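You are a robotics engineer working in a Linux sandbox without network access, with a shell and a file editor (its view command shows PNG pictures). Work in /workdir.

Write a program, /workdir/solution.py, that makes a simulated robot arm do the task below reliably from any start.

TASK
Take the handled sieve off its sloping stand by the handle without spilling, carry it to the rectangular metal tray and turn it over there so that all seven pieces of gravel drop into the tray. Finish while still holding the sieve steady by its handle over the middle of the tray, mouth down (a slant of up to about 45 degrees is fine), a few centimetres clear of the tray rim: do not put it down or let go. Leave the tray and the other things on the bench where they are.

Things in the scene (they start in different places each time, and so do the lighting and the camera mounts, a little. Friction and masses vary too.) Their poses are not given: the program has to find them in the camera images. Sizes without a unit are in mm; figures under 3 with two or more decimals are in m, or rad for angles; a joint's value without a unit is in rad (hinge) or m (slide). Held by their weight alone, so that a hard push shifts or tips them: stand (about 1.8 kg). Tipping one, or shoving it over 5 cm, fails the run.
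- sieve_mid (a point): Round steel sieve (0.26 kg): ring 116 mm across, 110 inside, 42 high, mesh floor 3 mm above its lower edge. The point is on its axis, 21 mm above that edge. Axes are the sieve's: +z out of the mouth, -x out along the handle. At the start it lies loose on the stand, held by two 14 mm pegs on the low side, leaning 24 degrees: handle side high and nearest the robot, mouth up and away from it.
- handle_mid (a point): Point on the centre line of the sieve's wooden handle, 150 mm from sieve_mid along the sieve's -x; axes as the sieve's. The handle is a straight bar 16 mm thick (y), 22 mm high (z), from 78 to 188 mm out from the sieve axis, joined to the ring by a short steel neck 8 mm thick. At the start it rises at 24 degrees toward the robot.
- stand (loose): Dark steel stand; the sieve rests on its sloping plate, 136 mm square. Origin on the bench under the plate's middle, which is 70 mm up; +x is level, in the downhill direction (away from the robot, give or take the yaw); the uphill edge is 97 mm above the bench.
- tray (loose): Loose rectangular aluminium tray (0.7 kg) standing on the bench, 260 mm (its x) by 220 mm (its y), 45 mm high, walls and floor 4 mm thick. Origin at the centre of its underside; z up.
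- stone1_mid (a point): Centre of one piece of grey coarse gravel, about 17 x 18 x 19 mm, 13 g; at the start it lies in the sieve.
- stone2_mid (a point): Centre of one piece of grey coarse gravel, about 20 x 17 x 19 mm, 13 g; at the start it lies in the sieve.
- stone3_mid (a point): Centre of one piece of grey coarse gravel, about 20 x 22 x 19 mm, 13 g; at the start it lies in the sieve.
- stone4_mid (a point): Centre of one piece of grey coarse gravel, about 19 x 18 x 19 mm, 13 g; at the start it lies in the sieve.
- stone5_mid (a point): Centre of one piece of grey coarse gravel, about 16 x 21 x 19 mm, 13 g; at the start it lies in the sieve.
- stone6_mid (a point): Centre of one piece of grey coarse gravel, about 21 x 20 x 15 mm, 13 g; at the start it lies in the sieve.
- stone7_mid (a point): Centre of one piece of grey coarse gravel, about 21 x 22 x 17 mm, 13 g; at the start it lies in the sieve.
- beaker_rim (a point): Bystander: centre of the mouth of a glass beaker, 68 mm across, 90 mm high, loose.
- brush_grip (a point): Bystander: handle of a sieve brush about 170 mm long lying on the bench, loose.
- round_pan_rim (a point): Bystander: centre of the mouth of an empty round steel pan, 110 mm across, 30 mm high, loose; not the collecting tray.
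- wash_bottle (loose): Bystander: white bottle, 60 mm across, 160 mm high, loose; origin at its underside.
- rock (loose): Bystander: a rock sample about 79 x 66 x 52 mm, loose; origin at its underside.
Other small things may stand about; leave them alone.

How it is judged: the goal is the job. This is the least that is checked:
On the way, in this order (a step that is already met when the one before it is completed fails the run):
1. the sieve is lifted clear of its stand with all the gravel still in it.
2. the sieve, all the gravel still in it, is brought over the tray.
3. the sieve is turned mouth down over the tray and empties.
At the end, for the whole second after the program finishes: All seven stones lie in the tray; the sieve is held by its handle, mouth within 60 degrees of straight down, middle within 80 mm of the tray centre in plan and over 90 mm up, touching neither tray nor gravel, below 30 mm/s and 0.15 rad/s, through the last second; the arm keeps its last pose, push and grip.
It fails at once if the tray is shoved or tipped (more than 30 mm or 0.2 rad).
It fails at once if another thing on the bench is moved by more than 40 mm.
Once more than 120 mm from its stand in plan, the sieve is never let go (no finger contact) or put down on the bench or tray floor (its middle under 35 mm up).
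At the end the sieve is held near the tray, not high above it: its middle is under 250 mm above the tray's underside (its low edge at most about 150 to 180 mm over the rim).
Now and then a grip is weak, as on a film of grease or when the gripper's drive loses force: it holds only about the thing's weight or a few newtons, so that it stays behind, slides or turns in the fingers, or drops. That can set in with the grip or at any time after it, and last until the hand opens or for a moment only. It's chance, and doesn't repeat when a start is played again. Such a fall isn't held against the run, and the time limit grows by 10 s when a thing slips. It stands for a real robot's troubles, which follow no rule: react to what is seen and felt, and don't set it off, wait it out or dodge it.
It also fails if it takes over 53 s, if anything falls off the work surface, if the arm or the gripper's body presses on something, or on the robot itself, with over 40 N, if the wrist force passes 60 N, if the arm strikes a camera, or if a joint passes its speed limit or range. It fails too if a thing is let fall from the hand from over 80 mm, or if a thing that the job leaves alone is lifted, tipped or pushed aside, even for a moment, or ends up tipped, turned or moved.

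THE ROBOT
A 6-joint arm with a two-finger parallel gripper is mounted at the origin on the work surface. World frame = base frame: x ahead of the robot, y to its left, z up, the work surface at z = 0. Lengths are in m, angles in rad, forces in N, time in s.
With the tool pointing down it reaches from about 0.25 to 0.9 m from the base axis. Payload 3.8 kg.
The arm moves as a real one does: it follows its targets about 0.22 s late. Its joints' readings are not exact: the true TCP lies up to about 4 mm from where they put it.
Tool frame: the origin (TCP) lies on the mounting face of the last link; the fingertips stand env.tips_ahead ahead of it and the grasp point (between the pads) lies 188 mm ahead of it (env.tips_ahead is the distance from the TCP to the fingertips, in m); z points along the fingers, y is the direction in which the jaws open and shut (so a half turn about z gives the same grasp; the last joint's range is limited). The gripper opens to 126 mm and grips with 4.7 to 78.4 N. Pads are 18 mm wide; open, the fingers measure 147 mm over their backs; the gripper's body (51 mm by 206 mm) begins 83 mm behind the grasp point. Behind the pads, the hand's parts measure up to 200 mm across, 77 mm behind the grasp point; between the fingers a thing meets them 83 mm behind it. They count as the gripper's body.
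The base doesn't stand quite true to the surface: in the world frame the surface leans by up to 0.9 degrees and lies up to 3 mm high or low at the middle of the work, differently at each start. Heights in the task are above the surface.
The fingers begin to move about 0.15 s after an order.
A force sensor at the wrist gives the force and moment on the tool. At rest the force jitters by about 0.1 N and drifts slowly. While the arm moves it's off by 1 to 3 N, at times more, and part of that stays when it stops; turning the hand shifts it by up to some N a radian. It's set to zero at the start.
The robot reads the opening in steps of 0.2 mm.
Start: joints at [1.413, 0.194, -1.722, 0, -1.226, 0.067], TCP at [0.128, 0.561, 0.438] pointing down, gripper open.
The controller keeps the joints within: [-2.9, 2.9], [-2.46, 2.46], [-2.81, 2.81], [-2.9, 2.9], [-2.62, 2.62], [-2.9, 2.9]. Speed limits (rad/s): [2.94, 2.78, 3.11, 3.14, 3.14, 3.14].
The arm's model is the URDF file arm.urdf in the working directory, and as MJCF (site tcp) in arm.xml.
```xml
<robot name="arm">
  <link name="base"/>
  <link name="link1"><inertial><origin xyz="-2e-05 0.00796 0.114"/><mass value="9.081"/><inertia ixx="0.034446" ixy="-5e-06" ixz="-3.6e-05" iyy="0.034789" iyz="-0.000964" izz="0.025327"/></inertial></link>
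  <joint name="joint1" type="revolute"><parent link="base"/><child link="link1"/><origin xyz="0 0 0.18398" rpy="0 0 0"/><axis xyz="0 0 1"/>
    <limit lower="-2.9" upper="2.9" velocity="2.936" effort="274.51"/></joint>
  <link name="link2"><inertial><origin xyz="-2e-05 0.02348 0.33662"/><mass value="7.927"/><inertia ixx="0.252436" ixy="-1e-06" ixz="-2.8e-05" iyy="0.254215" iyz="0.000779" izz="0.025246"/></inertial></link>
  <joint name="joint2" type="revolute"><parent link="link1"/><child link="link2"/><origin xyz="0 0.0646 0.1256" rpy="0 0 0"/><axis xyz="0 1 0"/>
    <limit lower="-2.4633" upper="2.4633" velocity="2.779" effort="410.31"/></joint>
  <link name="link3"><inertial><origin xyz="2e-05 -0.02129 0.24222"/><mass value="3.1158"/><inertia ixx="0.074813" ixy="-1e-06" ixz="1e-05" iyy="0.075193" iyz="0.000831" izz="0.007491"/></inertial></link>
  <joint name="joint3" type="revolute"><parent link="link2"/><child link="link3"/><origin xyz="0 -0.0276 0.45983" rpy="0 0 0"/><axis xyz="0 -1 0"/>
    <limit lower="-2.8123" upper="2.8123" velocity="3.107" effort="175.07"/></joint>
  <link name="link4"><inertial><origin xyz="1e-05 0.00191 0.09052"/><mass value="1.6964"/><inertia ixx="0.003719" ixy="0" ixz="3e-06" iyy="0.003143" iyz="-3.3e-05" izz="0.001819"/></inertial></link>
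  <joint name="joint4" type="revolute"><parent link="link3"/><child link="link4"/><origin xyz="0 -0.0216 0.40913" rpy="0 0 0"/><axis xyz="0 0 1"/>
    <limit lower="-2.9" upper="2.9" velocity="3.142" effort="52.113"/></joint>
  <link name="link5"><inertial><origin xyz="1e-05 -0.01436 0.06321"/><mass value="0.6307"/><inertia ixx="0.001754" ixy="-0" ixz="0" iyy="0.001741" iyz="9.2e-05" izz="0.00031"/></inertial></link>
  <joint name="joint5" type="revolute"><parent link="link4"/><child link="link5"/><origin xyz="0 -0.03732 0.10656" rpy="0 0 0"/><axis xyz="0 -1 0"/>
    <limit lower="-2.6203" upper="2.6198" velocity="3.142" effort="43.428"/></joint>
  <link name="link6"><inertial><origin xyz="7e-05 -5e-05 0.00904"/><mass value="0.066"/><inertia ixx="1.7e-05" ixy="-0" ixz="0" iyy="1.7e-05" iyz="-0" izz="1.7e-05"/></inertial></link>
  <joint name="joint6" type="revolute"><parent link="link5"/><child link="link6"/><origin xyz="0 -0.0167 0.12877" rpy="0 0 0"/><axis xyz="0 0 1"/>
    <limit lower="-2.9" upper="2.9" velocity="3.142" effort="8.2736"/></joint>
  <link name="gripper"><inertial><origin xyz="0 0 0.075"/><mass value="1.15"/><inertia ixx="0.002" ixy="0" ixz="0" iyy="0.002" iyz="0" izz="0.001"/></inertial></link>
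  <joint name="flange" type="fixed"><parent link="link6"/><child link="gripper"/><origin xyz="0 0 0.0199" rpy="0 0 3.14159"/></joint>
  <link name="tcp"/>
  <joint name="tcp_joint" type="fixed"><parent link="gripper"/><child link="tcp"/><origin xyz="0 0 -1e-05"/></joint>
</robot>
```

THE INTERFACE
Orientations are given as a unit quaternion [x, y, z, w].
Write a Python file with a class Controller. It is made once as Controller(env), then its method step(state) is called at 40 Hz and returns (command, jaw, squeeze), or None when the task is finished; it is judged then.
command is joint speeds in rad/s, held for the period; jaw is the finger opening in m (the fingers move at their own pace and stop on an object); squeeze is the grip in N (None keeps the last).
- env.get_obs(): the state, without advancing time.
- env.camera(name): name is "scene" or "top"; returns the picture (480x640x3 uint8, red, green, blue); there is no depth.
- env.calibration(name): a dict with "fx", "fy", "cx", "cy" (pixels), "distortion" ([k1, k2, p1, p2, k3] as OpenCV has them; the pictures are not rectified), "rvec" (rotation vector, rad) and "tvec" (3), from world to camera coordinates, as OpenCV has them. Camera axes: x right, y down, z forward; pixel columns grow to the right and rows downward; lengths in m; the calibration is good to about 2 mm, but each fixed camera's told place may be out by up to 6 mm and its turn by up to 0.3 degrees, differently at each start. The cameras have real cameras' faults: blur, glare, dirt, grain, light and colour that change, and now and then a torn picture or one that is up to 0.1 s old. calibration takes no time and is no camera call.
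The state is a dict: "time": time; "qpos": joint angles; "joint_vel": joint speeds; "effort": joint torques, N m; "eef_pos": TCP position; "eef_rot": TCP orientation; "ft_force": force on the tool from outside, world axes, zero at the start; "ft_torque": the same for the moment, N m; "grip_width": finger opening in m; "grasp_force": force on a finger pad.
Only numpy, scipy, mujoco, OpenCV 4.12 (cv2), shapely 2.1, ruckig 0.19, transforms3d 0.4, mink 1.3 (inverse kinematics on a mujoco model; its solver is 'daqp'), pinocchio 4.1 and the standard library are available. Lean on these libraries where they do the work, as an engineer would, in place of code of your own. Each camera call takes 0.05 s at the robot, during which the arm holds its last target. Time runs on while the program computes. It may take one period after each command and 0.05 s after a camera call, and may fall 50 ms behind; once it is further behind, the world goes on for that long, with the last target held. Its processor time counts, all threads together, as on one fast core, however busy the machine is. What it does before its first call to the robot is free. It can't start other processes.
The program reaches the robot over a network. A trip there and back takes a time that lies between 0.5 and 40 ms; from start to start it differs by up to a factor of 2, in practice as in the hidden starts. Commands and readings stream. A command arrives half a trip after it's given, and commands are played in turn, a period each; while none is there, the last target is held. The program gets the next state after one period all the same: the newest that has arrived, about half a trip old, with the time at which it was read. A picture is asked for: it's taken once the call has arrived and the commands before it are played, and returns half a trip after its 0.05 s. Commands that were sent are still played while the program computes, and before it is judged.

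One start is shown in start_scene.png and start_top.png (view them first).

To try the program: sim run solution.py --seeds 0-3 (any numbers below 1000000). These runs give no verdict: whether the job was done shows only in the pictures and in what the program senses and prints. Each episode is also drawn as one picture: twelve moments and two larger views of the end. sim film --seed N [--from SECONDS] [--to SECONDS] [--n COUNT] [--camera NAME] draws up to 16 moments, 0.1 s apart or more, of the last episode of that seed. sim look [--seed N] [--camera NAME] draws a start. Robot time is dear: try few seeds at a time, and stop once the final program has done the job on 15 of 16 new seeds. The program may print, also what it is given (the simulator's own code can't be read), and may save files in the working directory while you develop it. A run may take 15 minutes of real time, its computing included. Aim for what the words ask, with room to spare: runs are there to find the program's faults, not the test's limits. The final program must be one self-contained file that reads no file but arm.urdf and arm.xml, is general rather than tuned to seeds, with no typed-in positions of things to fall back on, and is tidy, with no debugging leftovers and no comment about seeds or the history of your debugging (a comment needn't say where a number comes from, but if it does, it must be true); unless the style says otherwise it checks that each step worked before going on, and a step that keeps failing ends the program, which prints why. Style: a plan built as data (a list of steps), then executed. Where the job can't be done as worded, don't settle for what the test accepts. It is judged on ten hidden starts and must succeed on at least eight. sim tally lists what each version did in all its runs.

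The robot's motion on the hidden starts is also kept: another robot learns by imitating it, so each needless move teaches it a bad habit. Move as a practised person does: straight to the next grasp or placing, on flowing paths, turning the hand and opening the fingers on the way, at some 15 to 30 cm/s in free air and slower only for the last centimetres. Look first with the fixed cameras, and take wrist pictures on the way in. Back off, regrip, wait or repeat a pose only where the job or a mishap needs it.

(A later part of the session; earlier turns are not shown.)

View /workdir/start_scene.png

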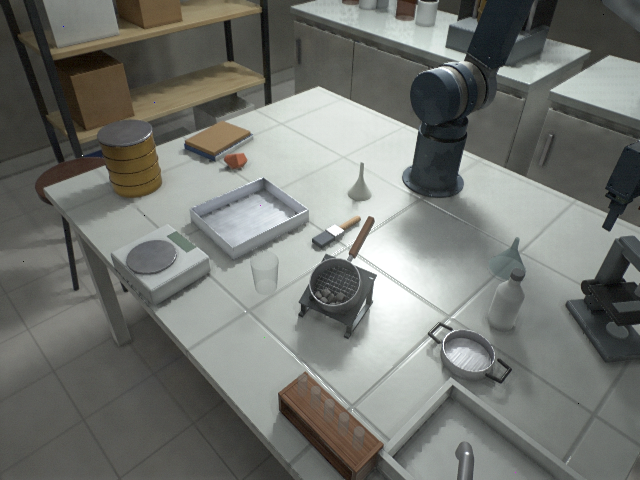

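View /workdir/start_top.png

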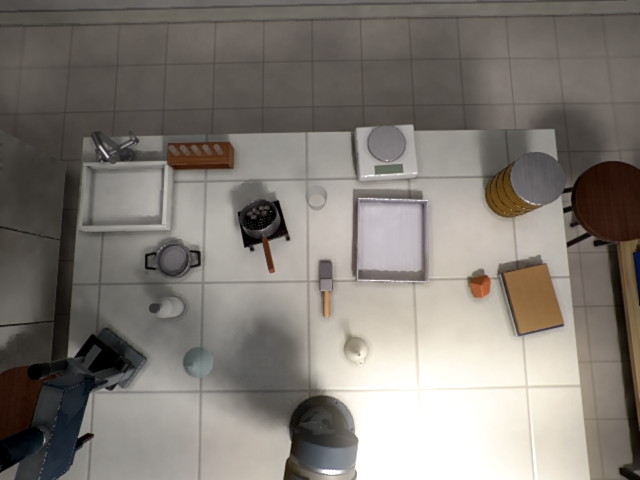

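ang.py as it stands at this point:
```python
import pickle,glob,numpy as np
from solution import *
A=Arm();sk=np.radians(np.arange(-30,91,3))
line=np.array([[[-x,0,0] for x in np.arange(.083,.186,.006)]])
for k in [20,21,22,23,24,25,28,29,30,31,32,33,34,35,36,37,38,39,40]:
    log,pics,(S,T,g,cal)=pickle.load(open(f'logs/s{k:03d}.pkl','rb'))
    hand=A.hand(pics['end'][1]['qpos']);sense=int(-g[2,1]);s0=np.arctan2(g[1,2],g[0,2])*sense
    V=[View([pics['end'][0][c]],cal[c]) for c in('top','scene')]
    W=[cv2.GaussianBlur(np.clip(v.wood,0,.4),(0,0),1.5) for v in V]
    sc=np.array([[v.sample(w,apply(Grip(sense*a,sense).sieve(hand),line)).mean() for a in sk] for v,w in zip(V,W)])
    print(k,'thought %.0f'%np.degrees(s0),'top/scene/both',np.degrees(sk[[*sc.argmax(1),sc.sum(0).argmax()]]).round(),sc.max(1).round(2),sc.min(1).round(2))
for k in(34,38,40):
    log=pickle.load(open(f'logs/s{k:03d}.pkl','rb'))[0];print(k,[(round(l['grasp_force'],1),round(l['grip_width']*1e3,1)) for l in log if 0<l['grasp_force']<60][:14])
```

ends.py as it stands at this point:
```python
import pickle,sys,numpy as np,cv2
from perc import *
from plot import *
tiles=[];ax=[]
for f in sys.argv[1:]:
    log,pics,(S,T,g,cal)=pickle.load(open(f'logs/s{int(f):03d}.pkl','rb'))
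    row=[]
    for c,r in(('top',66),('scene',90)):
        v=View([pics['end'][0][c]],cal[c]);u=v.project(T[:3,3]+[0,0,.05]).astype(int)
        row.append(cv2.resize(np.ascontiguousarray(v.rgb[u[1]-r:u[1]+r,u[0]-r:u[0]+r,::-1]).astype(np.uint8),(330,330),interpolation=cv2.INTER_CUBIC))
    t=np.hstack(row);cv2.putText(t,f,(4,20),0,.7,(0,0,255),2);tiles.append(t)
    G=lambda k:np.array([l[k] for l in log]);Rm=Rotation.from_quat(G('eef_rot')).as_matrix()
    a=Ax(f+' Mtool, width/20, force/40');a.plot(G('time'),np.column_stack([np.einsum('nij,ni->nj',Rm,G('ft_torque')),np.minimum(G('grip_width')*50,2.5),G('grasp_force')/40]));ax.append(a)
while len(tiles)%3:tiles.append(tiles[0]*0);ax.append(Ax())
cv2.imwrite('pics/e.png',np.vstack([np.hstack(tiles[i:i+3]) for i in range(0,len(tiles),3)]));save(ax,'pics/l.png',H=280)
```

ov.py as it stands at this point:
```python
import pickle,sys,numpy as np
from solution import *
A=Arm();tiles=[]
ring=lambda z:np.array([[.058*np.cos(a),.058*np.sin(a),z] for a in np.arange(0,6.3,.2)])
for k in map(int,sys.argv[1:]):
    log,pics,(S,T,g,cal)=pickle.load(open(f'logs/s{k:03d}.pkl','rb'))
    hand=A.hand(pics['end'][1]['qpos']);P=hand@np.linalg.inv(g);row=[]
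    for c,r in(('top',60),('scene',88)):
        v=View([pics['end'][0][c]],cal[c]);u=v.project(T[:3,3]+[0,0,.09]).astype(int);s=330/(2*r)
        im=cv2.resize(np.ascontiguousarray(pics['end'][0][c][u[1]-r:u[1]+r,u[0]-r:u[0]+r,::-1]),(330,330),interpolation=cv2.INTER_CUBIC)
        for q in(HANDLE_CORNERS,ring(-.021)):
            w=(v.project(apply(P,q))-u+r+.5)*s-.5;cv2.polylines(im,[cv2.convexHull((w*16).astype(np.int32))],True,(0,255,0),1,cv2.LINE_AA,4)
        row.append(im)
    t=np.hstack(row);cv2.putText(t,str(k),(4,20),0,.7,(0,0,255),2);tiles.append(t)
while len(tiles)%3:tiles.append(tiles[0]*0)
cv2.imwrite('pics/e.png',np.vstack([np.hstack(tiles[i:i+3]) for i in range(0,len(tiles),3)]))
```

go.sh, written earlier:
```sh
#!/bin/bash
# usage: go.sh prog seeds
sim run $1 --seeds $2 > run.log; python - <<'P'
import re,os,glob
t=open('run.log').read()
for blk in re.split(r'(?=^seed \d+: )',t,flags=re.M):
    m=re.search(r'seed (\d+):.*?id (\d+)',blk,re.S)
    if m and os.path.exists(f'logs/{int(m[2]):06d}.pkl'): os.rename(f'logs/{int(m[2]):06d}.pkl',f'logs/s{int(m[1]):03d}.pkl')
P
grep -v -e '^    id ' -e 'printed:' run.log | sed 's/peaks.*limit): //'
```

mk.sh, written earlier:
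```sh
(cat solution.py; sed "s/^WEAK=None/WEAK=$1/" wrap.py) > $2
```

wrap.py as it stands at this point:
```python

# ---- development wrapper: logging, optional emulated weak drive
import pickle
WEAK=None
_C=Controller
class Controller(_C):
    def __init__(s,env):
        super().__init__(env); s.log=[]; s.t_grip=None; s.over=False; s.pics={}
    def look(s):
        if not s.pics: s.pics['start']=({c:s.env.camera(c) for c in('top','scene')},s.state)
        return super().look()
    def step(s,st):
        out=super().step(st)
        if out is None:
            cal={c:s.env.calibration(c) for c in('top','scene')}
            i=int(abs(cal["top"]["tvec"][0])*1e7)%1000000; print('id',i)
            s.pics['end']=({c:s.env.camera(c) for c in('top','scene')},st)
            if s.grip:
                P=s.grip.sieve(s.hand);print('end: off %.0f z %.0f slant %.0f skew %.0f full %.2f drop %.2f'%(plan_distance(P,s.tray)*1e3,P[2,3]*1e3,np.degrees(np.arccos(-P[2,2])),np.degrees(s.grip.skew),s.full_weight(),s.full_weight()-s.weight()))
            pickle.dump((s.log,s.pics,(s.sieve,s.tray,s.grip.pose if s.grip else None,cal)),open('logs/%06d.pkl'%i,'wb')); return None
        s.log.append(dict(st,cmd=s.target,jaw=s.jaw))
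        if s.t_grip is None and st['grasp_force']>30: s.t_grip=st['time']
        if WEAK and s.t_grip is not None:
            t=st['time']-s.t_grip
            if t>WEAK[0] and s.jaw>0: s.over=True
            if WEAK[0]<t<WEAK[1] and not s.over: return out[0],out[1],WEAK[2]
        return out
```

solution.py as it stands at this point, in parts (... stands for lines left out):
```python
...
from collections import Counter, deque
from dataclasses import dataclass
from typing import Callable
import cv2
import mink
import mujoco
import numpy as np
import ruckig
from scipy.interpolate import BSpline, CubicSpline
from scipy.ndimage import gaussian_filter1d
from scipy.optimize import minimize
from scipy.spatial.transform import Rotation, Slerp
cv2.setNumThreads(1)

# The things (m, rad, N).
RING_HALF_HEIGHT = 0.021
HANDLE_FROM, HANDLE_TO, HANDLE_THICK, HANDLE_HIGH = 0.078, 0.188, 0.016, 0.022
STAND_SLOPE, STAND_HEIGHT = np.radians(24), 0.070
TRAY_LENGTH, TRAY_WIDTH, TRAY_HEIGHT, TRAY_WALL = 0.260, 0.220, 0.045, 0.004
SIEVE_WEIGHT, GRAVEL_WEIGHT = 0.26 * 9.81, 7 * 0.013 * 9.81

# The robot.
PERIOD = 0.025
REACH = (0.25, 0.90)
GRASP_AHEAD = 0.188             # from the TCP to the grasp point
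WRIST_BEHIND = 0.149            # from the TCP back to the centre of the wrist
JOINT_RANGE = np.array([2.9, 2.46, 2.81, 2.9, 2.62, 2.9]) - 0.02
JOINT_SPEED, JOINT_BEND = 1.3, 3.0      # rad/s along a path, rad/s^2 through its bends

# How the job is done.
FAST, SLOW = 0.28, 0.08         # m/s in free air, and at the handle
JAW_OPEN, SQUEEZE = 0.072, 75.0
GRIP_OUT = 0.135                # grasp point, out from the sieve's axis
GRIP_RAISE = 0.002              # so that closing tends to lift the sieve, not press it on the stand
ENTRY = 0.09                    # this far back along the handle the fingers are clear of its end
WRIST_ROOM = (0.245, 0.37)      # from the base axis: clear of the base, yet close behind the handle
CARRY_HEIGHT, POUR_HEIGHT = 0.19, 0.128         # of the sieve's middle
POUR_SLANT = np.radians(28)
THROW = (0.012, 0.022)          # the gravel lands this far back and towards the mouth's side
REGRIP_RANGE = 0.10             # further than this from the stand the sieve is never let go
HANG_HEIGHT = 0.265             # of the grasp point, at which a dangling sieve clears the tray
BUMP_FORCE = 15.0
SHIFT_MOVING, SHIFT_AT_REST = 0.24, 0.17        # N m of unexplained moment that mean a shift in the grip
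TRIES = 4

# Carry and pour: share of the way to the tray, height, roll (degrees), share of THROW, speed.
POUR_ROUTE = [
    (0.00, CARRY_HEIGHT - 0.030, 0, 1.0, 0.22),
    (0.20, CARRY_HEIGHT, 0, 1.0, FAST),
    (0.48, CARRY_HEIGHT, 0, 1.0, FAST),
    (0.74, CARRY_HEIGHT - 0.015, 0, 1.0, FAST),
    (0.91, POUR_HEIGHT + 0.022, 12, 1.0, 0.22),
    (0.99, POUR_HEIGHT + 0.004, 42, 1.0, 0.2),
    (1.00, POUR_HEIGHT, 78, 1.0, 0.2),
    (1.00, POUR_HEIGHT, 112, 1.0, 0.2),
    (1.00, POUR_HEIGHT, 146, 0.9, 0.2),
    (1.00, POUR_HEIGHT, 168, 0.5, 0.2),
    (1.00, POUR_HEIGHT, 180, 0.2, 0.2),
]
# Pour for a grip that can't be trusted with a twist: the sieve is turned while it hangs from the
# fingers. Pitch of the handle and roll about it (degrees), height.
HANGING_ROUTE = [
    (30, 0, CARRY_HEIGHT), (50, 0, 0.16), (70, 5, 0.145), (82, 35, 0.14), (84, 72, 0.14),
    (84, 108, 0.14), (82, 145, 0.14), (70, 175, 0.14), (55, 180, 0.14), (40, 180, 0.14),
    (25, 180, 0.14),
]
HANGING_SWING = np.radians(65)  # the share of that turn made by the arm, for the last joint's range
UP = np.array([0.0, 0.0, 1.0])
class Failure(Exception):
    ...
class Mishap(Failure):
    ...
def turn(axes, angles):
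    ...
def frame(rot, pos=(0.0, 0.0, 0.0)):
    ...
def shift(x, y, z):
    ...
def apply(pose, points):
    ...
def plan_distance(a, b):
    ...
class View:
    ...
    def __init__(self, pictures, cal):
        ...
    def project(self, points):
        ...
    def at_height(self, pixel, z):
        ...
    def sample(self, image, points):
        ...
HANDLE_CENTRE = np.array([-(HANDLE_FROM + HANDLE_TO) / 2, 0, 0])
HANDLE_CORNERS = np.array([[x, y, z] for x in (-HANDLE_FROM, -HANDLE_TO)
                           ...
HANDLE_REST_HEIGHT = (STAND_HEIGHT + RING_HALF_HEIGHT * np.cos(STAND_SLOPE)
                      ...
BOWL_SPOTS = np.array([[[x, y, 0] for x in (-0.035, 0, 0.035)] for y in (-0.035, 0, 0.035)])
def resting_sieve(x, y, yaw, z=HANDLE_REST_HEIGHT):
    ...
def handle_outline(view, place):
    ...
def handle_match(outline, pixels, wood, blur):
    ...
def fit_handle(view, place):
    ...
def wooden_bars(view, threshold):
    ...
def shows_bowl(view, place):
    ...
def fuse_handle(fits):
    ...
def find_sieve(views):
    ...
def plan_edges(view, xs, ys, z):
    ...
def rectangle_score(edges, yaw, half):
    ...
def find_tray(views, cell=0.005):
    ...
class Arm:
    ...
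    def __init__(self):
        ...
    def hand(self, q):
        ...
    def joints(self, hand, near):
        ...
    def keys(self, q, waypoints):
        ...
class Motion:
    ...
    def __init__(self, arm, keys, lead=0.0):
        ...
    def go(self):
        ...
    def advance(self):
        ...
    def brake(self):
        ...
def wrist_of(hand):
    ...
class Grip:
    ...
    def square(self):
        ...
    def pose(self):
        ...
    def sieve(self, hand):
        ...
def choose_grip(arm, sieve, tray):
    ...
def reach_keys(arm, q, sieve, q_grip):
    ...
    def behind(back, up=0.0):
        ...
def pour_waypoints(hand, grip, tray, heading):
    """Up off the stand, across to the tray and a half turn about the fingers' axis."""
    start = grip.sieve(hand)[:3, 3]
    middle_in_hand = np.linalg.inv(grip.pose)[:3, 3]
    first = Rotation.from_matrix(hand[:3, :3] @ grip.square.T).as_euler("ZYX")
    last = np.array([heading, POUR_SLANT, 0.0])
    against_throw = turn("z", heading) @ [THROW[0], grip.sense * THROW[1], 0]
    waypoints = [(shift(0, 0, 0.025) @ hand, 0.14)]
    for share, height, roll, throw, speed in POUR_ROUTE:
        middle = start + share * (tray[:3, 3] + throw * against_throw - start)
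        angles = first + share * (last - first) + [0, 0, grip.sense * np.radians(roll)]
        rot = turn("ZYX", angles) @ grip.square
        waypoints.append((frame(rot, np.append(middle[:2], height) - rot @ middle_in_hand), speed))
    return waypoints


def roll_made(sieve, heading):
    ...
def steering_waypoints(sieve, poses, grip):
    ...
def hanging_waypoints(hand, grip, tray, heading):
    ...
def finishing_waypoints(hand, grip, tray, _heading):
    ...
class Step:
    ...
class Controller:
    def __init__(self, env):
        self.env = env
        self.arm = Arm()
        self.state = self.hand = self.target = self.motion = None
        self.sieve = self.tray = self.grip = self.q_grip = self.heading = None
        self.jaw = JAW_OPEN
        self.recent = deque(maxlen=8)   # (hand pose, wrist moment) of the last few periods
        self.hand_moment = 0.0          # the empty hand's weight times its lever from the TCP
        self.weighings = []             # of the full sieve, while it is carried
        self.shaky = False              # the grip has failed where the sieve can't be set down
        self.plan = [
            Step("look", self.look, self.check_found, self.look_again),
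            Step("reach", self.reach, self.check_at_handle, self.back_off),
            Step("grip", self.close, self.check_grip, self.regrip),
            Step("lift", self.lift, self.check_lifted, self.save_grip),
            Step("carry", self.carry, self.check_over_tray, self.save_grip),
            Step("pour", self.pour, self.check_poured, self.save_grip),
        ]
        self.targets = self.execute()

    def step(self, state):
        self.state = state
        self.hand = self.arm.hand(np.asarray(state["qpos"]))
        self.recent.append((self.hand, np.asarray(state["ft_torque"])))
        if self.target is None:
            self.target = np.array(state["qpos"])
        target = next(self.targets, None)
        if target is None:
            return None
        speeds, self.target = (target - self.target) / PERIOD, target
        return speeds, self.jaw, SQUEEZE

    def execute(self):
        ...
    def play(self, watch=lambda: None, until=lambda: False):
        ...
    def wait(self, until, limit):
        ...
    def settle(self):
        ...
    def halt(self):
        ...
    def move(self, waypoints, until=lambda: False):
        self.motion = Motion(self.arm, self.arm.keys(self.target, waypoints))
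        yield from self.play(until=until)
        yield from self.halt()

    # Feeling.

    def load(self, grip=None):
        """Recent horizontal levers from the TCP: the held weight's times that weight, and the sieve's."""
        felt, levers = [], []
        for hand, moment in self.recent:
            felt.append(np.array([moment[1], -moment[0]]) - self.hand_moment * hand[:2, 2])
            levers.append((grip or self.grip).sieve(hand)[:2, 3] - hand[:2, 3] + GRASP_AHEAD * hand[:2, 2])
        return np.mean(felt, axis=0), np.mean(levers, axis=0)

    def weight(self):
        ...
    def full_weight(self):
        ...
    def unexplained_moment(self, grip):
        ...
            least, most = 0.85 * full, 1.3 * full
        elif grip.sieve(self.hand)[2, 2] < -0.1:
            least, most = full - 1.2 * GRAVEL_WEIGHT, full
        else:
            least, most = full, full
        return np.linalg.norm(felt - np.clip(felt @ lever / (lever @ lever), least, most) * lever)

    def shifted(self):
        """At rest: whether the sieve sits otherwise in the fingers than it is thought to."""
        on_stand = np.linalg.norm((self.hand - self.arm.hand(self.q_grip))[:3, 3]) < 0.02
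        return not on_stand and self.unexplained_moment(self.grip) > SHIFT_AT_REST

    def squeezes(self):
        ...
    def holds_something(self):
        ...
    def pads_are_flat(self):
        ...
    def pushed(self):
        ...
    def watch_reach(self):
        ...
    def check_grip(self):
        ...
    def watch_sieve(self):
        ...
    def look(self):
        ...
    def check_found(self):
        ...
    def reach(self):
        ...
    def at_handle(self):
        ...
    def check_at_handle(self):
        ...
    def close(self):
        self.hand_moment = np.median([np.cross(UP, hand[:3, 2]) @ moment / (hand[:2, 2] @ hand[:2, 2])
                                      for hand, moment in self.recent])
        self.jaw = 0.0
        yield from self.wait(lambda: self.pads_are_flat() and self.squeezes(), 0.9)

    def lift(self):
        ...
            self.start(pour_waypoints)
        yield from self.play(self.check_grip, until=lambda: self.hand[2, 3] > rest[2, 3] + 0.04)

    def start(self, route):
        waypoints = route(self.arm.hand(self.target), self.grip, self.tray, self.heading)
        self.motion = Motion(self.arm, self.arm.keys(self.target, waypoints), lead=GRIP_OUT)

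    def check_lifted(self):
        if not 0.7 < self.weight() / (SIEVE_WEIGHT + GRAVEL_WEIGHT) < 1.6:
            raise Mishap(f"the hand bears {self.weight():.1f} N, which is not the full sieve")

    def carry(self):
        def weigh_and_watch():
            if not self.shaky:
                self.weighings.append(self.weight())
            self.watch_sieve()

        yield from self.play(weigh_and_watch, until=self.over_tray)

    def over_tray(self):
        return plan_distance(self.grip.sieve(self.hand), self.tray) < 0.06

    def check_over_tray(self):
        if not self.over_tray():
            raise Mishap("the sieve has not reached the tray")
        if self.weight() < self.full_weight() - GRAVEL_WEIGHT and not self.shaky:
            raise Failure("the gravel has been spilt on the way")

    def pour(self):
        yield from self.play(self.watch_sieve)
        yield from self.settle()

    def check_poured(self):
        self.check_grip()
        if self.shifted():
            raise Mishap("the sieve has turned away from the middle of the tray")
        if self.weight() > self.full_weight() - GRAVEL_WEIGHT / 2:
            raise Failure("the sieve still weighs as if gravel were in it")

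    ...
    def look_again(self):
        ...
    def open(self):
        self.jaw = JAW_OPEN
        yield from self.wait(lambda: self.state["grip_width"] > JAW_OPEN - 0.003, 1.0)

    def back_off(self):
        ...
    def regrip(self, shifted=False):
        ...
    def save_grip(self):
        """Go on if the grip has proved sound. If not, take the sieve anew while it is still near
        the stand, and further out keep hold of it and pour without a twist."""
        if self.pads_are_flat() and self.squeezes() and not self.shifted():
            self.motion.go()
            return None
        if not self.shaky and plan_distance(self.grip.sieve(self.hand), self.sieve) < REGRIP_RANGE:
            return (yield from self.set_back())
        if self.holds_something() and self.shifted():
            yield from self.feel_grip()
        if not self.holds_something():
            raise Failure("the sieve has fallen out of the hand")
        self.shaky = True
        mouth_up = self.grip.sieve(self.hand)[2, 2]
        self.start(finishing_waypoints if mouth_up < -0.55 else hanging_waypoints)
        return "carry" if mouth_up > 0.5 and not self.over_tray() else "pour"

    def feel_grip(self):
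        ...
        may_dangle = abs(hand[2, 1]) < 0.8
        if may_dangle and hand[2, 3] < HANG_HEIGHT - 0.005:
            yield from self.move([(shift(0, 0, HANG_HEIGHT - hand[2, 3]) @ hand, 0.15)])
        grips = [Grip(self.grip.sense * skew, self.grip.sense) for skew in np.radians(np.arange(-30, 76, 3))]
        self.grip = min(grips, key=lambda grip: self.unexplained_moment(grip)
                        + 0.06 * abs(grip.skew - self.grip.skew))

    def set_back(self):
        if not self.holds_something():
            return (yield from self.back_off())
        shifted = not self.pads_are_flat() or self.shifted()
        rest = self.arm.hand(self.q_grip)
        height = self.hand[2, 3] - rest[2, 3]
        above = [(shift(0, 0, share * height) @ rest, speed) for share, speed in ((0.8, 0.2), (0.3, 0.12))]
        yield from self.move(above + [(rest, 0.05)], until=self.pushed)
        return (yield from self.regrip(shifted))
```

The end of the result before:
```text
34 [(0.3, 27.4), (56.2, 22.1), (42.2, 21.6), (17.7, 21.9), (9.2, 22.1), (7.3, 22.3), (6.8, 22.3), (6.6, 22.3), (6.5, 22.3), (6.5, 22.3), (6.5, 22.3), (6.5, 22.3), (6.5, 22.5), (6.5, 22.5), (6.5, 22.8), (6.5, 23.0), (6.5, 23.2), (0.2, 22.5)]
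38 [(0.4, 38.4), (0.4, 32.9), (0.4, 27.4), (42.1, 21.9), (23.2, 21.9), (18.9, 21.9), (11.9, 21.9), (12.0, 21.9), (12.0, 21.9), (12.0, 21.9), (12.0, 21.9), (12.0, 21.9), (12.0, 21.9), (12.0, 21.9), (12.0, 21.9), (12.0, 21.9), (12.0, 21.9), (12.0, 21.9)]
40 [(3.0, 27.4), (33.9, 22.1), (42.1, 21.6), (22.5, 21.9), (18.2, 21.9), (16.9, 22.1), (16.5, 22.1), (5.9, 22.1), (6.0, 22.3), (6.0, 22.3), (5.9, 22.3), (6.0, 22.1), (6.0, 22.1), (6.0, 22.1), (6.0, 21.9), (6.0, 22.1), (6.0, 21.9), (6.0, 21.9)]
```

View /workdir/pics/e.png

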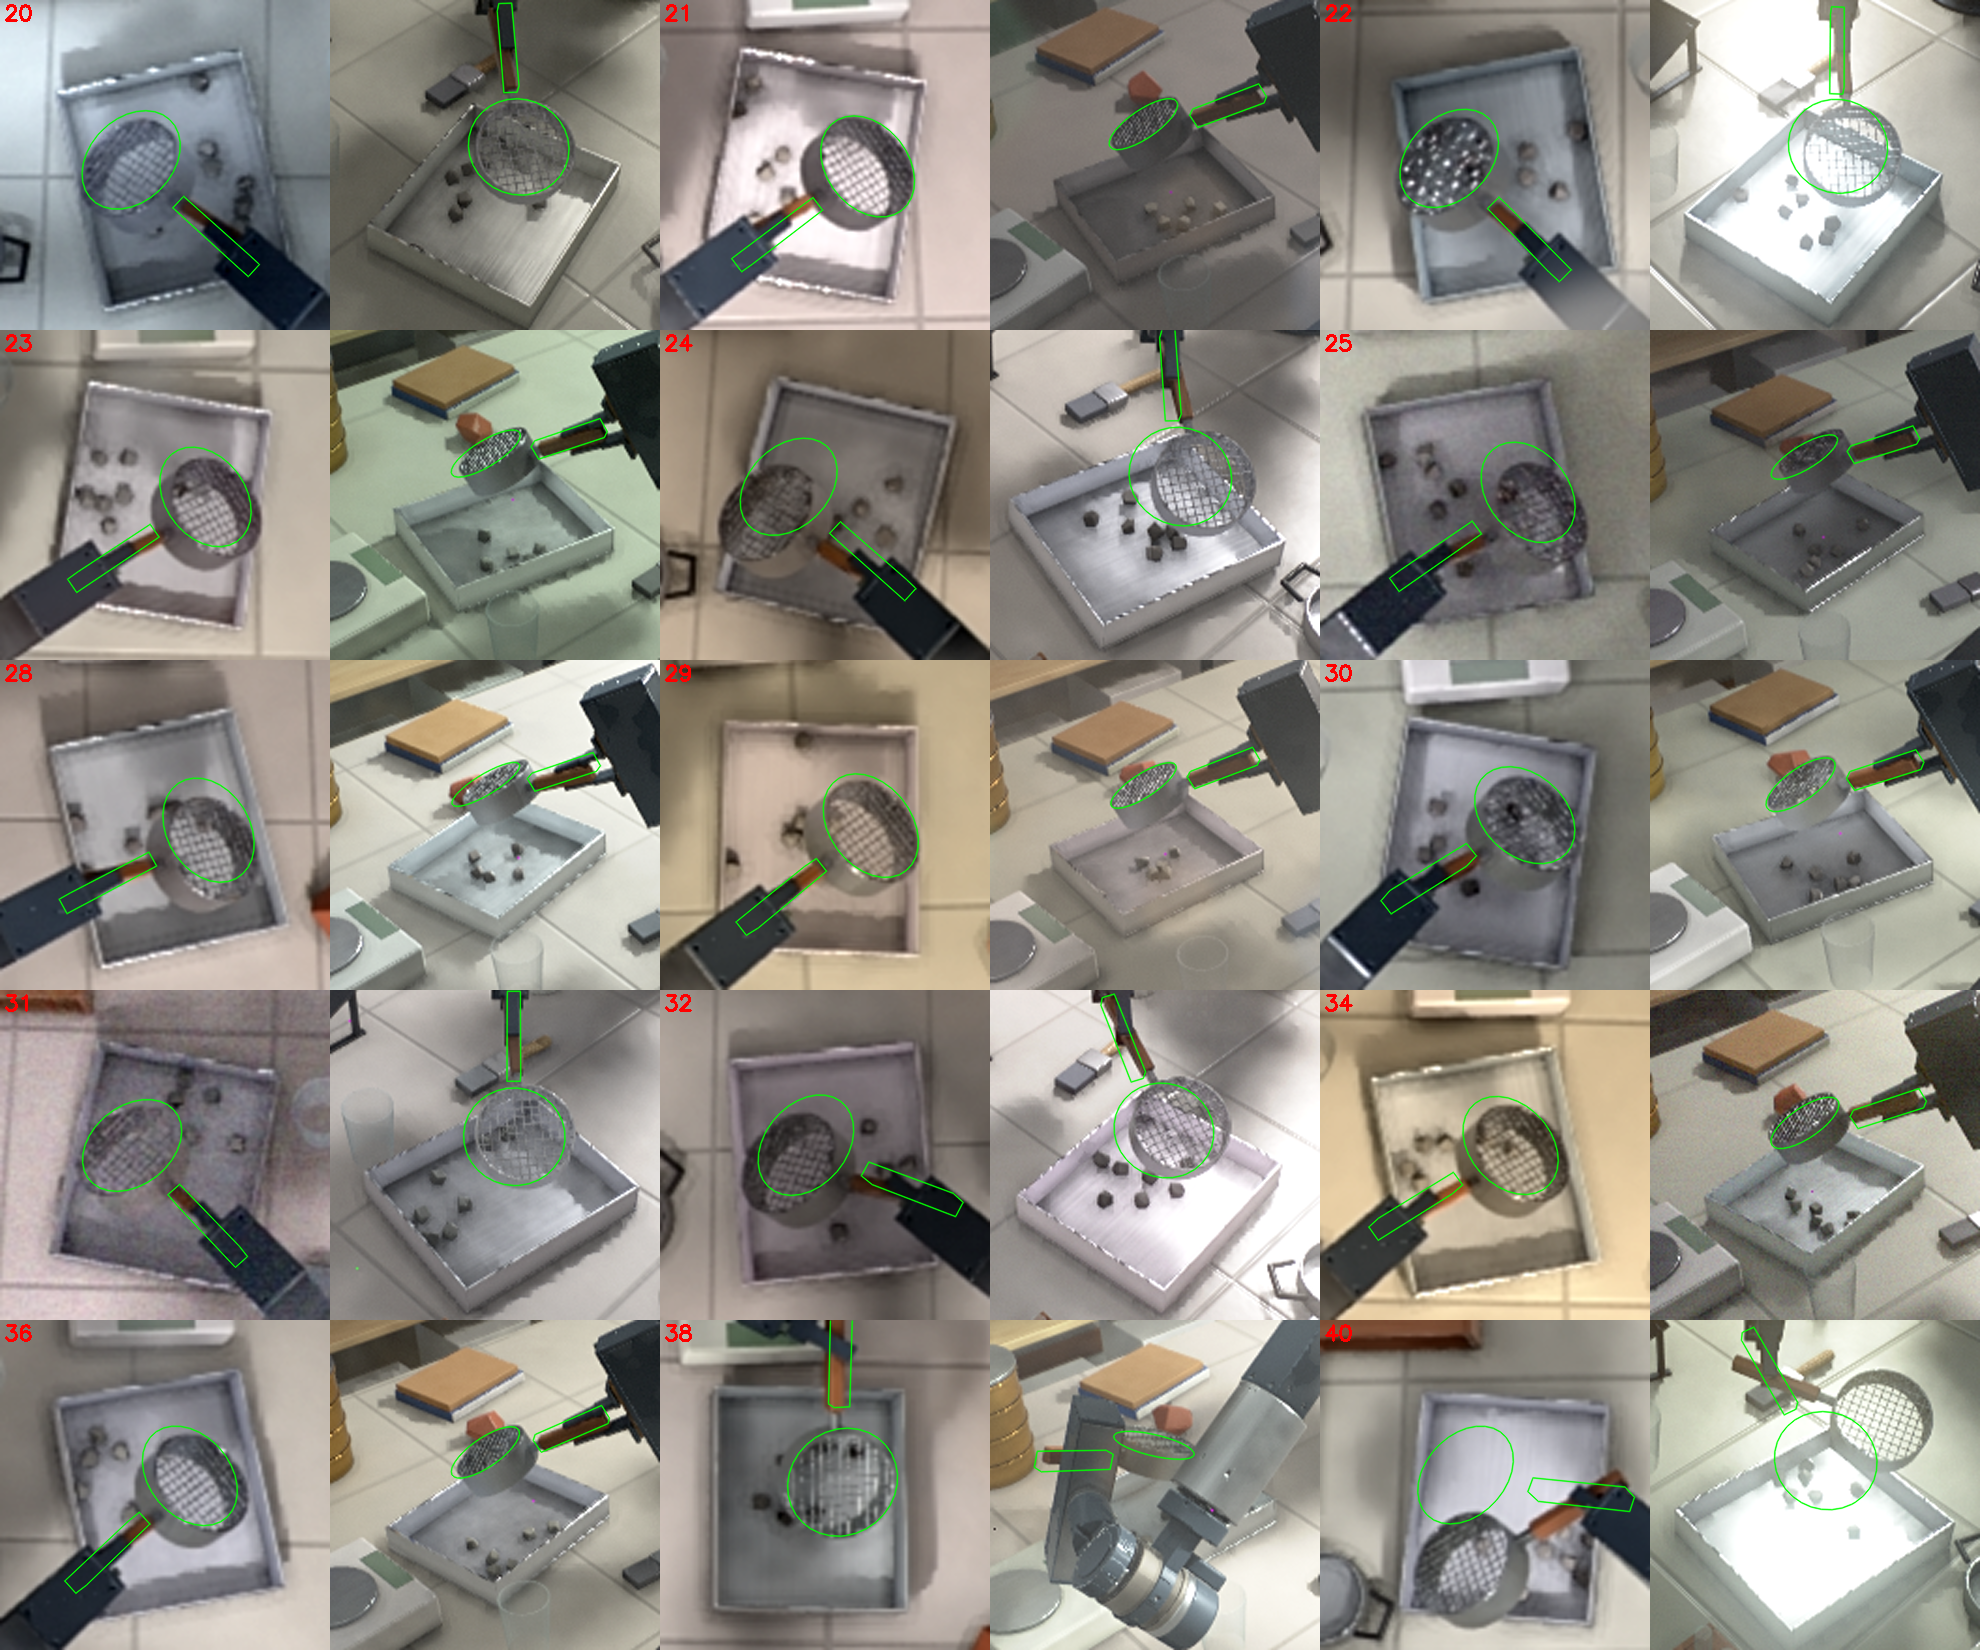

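```bash
cd /workdir; cat > ang.py <<'E'
import pickle,glob,numpy as np
from solution import *
A=Arm();sk=np.radians(np.arange(-30,91,2))
truth={20:0,21:0,22:4,23:7,24:16,25:14,28:7,29:2,30:5,31:3,32:12,34:6,36:5,40:45,38:0,37:-5,35:0,33:3}
for cs in(0,-.02,-.035):
  out=[]
  for k,tr in truth.items():
    log,pics,(S,T,g,cal)=pickle.load(open(f'logs/s{k:03d}.pkl','rb'))
    sense=int(-np.round(g[2,1]));s0=np.arctan2(g[1,2],g[0,2])
    H=[A.hand(l['qpos']) for l in log];M=[l['ft_torque'] for l in log];jaw=np.array([l['jaw'] for l in log])
    i=np.nonzero((jaw[1:]==0)&(jaw[:-1]>0))[0][-1]
    km=np.median([np.cross(UP,h[:3,2])@m/(h[:2,2]@h[:2,2]) for h,m in zip(H[i-7:i+1],M[i-7:i+1])])
    felt=lambda j:np.array([M[j][1],-M[j][0]])-km*H[j][:2,2]
    lev=lambda j,G,x:apply(G.sieve(H[j]),np.array([x,0,0]))[:2]-H[j][:2,3]+.188*H[j][:2,2]
    G0=choose_grip(A,S,T)[0] if k>=32 else Grip(s0,sense)
    Ws=np.median([(felt(j)-.893*lev(j,G0,.025))@lev(j,G0,cs)/(lev(j,G0,cs)@lev(j,G0,cs)) for j in range(i+50,i+(75 if k==33 else 105))])
    f=np.mean([felt(j) for j in range(-8,0)],0)
    r=[np.linalg.norm(f-Ws*lev(-1,Grip(sense*a,sense),cs)) for a in sk]
    out.append((k,round(np.degrees(sk[np.argmin(r)]-s0*sense)-tr),round(min(r),2),round(np.linalg.norm(f-Ws*lev(-1,Grip(s0,sense),cs)),2)))
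  print(cs,[(a,b,float(c),float(d)) for a,b,c,d in out])
E
python ang.py
```

```text
0 [(20, 6, 0.0, 0.03), (21, 6, 0.02, 0.04), (22, 4, 0.02, 0.05), (23, 13, 0.03, 0.11), (24, -6, 0.03, 0.07), (25, -5, 0.01, 0.05), (28, 3, 0.03, 0.08), (29, 6, 0.02, 0.05), (30, -1, 0.07, 0.07), (31, 3, 0.04, 0.06), (32, -5, 0.03, 0.06), (34, -5, 0.05, 0.05), (36, -1, 0.03, 0.04), (40, -11, 0.01, 0.18), (38, -8, 0.01, 0.05), (37, -8, 0.03, 0.08), (35, -6, 0.01, 0.03), (33, -1, 0.02, 0.02)]
-0.02 [(20, 6, 0.0, 0.03), (21, 8, 0.02, 0.04), (22, 4, 0.02, 0.05), (23, 15, 0.03, 0.11), (24, -6, 0.03, 0.07), (25, -3, 0.02, 0.06), (28, 3, 0.03, 0.08), (29, 6, 0.02, 0.05), (30, -1, 0.07, 0.07), (31, 3, 0.04, 0.06), (32, -3, 0.04, 0.07), (34, -5, 0.05, 0.05), (36, -1, 0.03, 0.04), (40, -4, 0.01, 0.19), (38, -4, 0.02, 0.03), (37, -6, 0.04, 0.06), (35, -2, 0.0, 0.01), (33, -1, 0.02, 0.02)]
-0.035 [(20, 6, 0.0, 0.03), (21, 8, 0.02, 0.04), (22, 6, 0.02, 0.05), (23, 17, 0.02, 0.11), (24, -4, 0.03, 0.08), (25, -3, 0.02, 0.06), (28, 5, 0.03, 0.08), (29, 6, 0.02, 0.05), (30, 1, 0.07, 0.08), (31, 5, 0.04, 0.06), (32, -1, 0.04, 0.08), (34, -5, 0.05, 0.05), (36, -1, 0.03, 0.04), (40, -1, 0.03, 0.2), (38, 0, 0.03, 0.03), (37, -2, 0.05, 0.06), (35, 0, 0.01, 0.01), (33, 1, 0.02, 0.03)]
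```

```bash
cd /workdir; python - <<'E'
s=open('solution.py').read()
def rep(a,b):
    global s
    assert s.count(a)==1,a
    s=s.replace(a,b)
def between(a,b,new):
    global s
    i=s.index(a);j=s.index(b,i);s=s[:i]+new+s[j:]
rep("SIEVE_WEIGHT, GRAVEL_WEIGHT = 0.26 * 9.81, 7 * 0.013 * 9.81\n","SIEVE_WEIGHT, GRAVEL_WEIGHT = 0.26 * 9.81, 7 * 0.013 * 9.81\nMASS_CENTRES = np.array([[-0.025, 0, 0], [0.025, 0, 0]])        # of sieve and gravel, roughly\n")
rep("0.072, 75.0","0.072, 78.0")
rep("GRIP_OUT = 0.135 ","GRIP_OUT = 0.125 ")
rep("ENTRY = 0.09  ","ENTRY = 0.10  ")
rep("POUR_SLANT = np.radians(28)\n","POUR_SLANT = np.radians(29)\nPOUR_DIP = np.radians(47)       # the handle's pitch at mid-roll, which eases the twist on the pads\n")
rep("THROW = (0.012, 0.022) ","THROW = (0.018, 0.020) ")
rep("HANG_HEIGHT = 0.265 ","HANG_HEIGHT = 0.255 ")
rep("BUMP_FORCE = 15.0\n","OFF_MIDDLE = 0.045              # further than this from the tray's middle, the last pose is corrected\nBUMP_FORCE = 15.0\n")
between("# Carry and pour:","# Pour for a grip",'''# Carry and pour: share of the way to the tray, height, roll (degrees), share of the dip, share of
# the allowance for THROW, speed.
POUR_ROUTE = [
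    (0.00, CARRY_HEIGHT - 0.030, 0, 0.0, 1.0, 0.22),
    (0.20, CARRY_HEIGHT, 0, 0.0, 1.0, FAST),
    (0.48, CARRY_HEIGHT, 0, 0.0, 1.0, FAST),
    (0.74, CARRY_HEIGHT - 0.012, 0, 0.2, 1.0, FAST),
    (0.91, POUR_HEIGHT + 0.025, 12, 0.55, 1.0, 0.22),
    (0.99, POUR_HEIGHT + 0.004, 42, 0.9, 1.0, 0.2),
    (1.00, POUR_HEIGHT, 78, 1.0, 1.0, 0.2),
    (1.00, POUR_HEIGHT, 112, 1.0, 1.0, 0.2),
    (1.00, POUR_HEIGHT, 146, 0.6, 0.9, 0.2),
    (1.00, POUR_HEIGHT, 168, 0.2, 0.5, 0.2),
    (1.00, POUR_HEIGHT, 180, 0.0, 0.2, 0.2),
]
''')
rep("    for share, height, roll, throw, speed in POUR_ROUTE:","    full_dip = max(POUR_DIP - POUR_SLANT - grip.sense * grip.skew, 0.0)\n    for share, height, roll, dip, throw, speed in POUR_ROUTE:")
rep("[0, 0, grip.sense * np.radians(roll)]","[0, dip * full_dip, grip.sense * np.radians(roll)]")
rep("        self.jaw = JAW_OPEN\n        self.recent","        self.jaw, self.squeeze, self.holding = JAW_OPEN, SQUEEZE, False\n        self.recent")
rep("# of the full sieve, while it is carried","# of the sieve without its gravel, while it is carried")
rep('''        return speeds, self.jaw, SQUEEZE
''','''        self.meter_squeeze()
        return speeds, self.jaw, self.squeeze

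    def meter_squeeze(self):
        """Fingers that the sieve has prised open close gently: a snap would fling the gravel out."""
        if self.holding and self.state["grip_width"] > HANDLE_HIGH + 0.0008:
            self.squeeze = min(self.squeeze + 8.0 * PERIOD, max(self.state["grasp_force"] + 2.5, 7.0), SQUEEZE)
        else:
            self.squeeze = min(self.squeeze + 200.0 * PERIOD, SQUEEZE)
''')
between("    def load(self","    def shifted",'''    def load(self, grip):
        """Recent means in plan: the load's weight times its lever from the TCP, and the levers
        that the sieve and the gravel have in this grip."""
        centres = apply(np.linalg.inv(grip.pose), MASS_CENTRES) + [0, 0, GRASP_AHEAD]
        rot = np.mean([hand[:3, :3] for hand, _ in self.recent], axis=0)
        moment = np.mean([moment for _, moment in self.recent], axis=0)
        felt = np.array([moment[1], -moment[0]]) - self.hand_moment * rot[:2, 2]
        return felt, *(centres @ rot[:2].T)

    def weigh_sieve(self):
        """The sieve's own weight, if all the gravel is in it."""
        felt, sieve_lever, gravel_lever = self.load(self.grip)
        return (felt - GRAVEL_WEIGHT * gravel_lever) @ sieve_lever / (sieve_lever @ sieve_lever)

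    def sieve_weight(self):
        return np.median(self.weighings) if self.weighings else SIEVE_WEIGHT

    def gravel_share(self, grip):
        """How much of the gravel the sieve seems to hold."""
        felt, sieve_lever, gravel_lever = self.load(grip)
        rest = felt - self.sieve_weight() * sieve_lever
        return rest @ gravel_lever / (gravel_lever @ gravel_lever) / GRAVEL_WEIGHT

    def mouth_up(self):
        return self.grip.sieve(self.hand)[2, 2]

    def unexplained_moment(self, grip):
        """How far the felt moment is from any that the sieve could have in this grip and at this tilt."""
        felt, sieve_lever, gravel_lever = self.load(grip)
        if self.weighings:
            least, most = float(self.mouth_up() > -0.1), float(self.mouth_up() > -0.8)
        else:
            least, most = 0.4, 2.2      # wide, since the sieve's own weight is not yet known
        gravel = GRAVEL_WEIGHT * np.clip(self.gravel_share(grip), least, most)
        return np.linalg.norm(felt - self.sieve_weight() * sieve_lever - gravel * gravel_lever)

    def felt_grip(self):
        """The grip that best explains the wrist moment, with a preference for the least slip."""
        grips = [Grip(self.grip.sense * skew, self.grip.sense) for skew in np.radians(np.arange(-30, 82, 3))]
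        return min(grips, key=lambda grip: self.unexplained_moment(grip) + 0.05 * abs(grip.skew - self.grip.skew))

''')
rep('''self.pads_are_flat() and self.squeezes(), 0.9)
''','''self.pads_are_flat() and self.squeezes(), 0.9)
        self.holding = True
''')
between("    def check_lifted","    def over_tray",'''    def check_lifted(self):
        if not 0.6 < self.weigh_sieve() / SIEVE_WEIGHT < 1.8:
            raise Mishap("the hand does not bear the sieve's weight")

    def carry(self):
        def weigh_and_watch():
            self.watch_sieve()
            if not self.shaky:
                self.weighings.append(self.weigh_sieve())

        yield from self.play(weigh_and_watch, until=self.over_tray)

''')
between("        if self.weight() < self.full","    def pour",'''        if not self.shaky:
            self.check_still_full()

    def check_still_full(self):
        if self.pads_are_flat() and self.gravel_share(self.grip) < 0.3:
            raise Failure("the gravel has been spilt on the way")

''')
between("        if self.shifted():\n            raise","    # Mending",'''        grip = self.felt_grip()
        if self.gravel_share(grip) > 0.55:
            raise Failure("the sieve still weighs as if gravel were in it")
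        if plan_distance(grip.sieve(self.hand), self.tray) > OFF_MIDDLE:
            self.grip, self.shaky = grip, True
            raise Mishap("the sieve has turned away from the middle of the tray")

''')
rep("        self.jaw = JAW_OPEN\n        yield","        self.jaw, self.holding = JAW_OPEN, False\n        yield")
between("        if self.pads_are_flat() and self.squeezes() and not self.shifted():","    def set_back",'''        if not self.shaky:
            if self.pads_are_flat() and self.squeezes() and not self.shifted():
                self.motion.go()
                return None
            if plan_distance(self.grip.sieve(self.hand), self.sieve) < REGRIP_RANGE:
                return (yield from self.set_back())
        self.shaky = True
        if self.holds_something() and self.shifted():
            yield from self.clear_tray()
            self.grip = self.felt_grip()
        if not self.holds_something():
            raise Failure("the sieve has fallen out of the hand")
        on_the_way = self.mouth_up() > 0.5 and not self.over_tray()
        if on_the_way:
            self.check_still_full()
        self.start(finishing_waypoints if self.mouth_up() < -0.55 else hanging_waypoints)
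        return "carry" if on_the_way else "pour"

    def clear_tray(self):
        """Raise a sieve that may have swung down onto the tray, so that all its weight is felt."""
        hand = self.arm.hand(self.target)
        if abs(self.mouth_up()) < 0.8 and hand[2, 3] < HANG_HEIGHT - 0.005:
            yield from self.move([(shift(0, 0, HANG_HEIGHT - hand[2, 3]) @ hand, 0.15)])

''')
open('solution.py','w').write(s)
w=open('wrap.py').read()
w=w.replace("return out[0],out[1],WEAK[2]","return out[0],out[1],min(out[2],WEAK[2])").replace("full %.2f drop %.2f","felt %.0f W %.2f gravel %.2f").replace("s.full_weight(),s.full_weight()-s.weight()","np.degrees(s.felt_grip().skew),s.sieve_weight(),s.gravel_share(s.felt_grip())")
open('wrap.py','w').write(w)
E
OMP_NUM_THREADS=1 python k2.py | head -5
sh mk.sh None dev.py; ./go.sh dev.py 24-24;  ./go.sh dev.py 28-28; sh mk.sh "(1.6,1.9,6)" devw.py; ./go.sh devw.py 39-39; sh mk.sh "(4.2,4.9,6)" devw.py; ./go.sh devw.py 40-40; sh mk.sh "(1.3,2.3,6.5)" devw.py; ./go.sh devw.py 41-42; python ends.py 24 28 39 40 41 42; python ov.py 24 28 39 40 41 42
```

View /workdir/pics/l.png

View /workdir/pics/e.png

```text
['bottle', 'gfun', 'wfun', 'micro', 'base', 'beaker'] ringz, -qmax, -T, min|q5|
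reach 300 [  37.23   19.56   26.64   48.03   86.08  193.   1000.     -1.41   -0.36   -2.74   -2.57   -1.34   -1.39   -5.58    0.76]
pour 300 [ 63.29  42.26  64.53 243.8   86.37  48.54  59.82  -1.19  -0.36  -2.72  -2.57  -1.16  -2.56  -6.05   0.5 ]
hang1 89 [101.41 195.76 125.12 325.7  142.65  30.63  37.27  -0.36  -1.22  -2.6   -2.14  -2.    -2.53  -4.17   0.5 ]
hang0 211 [161.98 183.5  111.1  302.1   86.73  31.03  63.26  -0.84  -1.03  -2.7   -1.97  -1.93  -2.82  -6.38   0.53]
seed 24: ran (13.17 s, 0.25 s of it while the program computed)
  {'wrist_N': 4.89, 'joint_speed': 0.41}
    done: the emptied sieve is held mouth down over the tray
    end: off 6 z 130 slant 29 skew 0 felt 9 W 3.29 gravel 0.15
seed 24 drawn, picture: /workdir/pics/film_49_24.png
1 run
seed 28: ran (12.01 s, 0.24 s of it while the program computed)
  {'wrist_N': 8.14, 'joint_speed': 0.41}
    done: the emptied sieve is held mouth down over the tray
    end: off 6 z 130 slant 29 skew 10 felt 6 W 3.53 gravel 0.13
seed 28 drawn, picture: /workdir/pics/film_50_28.png
1 run
seed 39: ran (14.8 s, 0.26 s of it while the program computed)
  {'wrist_N': 4.87, 'joint_speed': 0.4}
    7.9 s, carry: the grip is weak
    done: the emptied sieve is held mouth down over the tray
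    end: off 1 z 141 slant 26 skew 12 felt 12 W 3.14 gravel 0.16
seed 39 drawn, picture: /workdir/pics/film_51_39.png
1 run
seed 40: ran (13.71 s, 0.26 s of it while the program computed)
  {'wrist_N': 14.72, 'joint_speed': 0.41}
    10.4 s, pour: the grip is weak
    done: the emptied sieve is held mouth down over the tray
    end: off 1 z 141 slant 29 skew 28 felt 36 W 2.51 gravel -0.02
seed 40 drawn, picture: /workdir/pics/film_52_40.png
1 run
seed 41: ran (14.27 s, 0.24 s of it while the program computed)
  {'wrist_N': 3.97, 'joint_speed': 0.4}
    6.5 s, carry: the grip is weak
    done: the emptied sieve is held mouth down over the tray
    end: off 1 z 140 slant 26 skew -10 felt -9 W 2.30 gravel 0.09
seed 42: ran (13.74 s, 0.24 s of it while the program computed)
  {'wrist_N': 6.14, 'joint_speed': 0.4}
    6.4 s, carry: the grip is weak
    done: the emptied sieve is held mouth down over the tray
    end: off 1 z 141 slant 25 skew -12 felt -12 W 2.97 gravel 0.05
seed 41 drawn, picture: /workdir/pics/film_54_41.png
seed 42 drawn, picture: /workdir/pics/film_54_42.png
2 run
```

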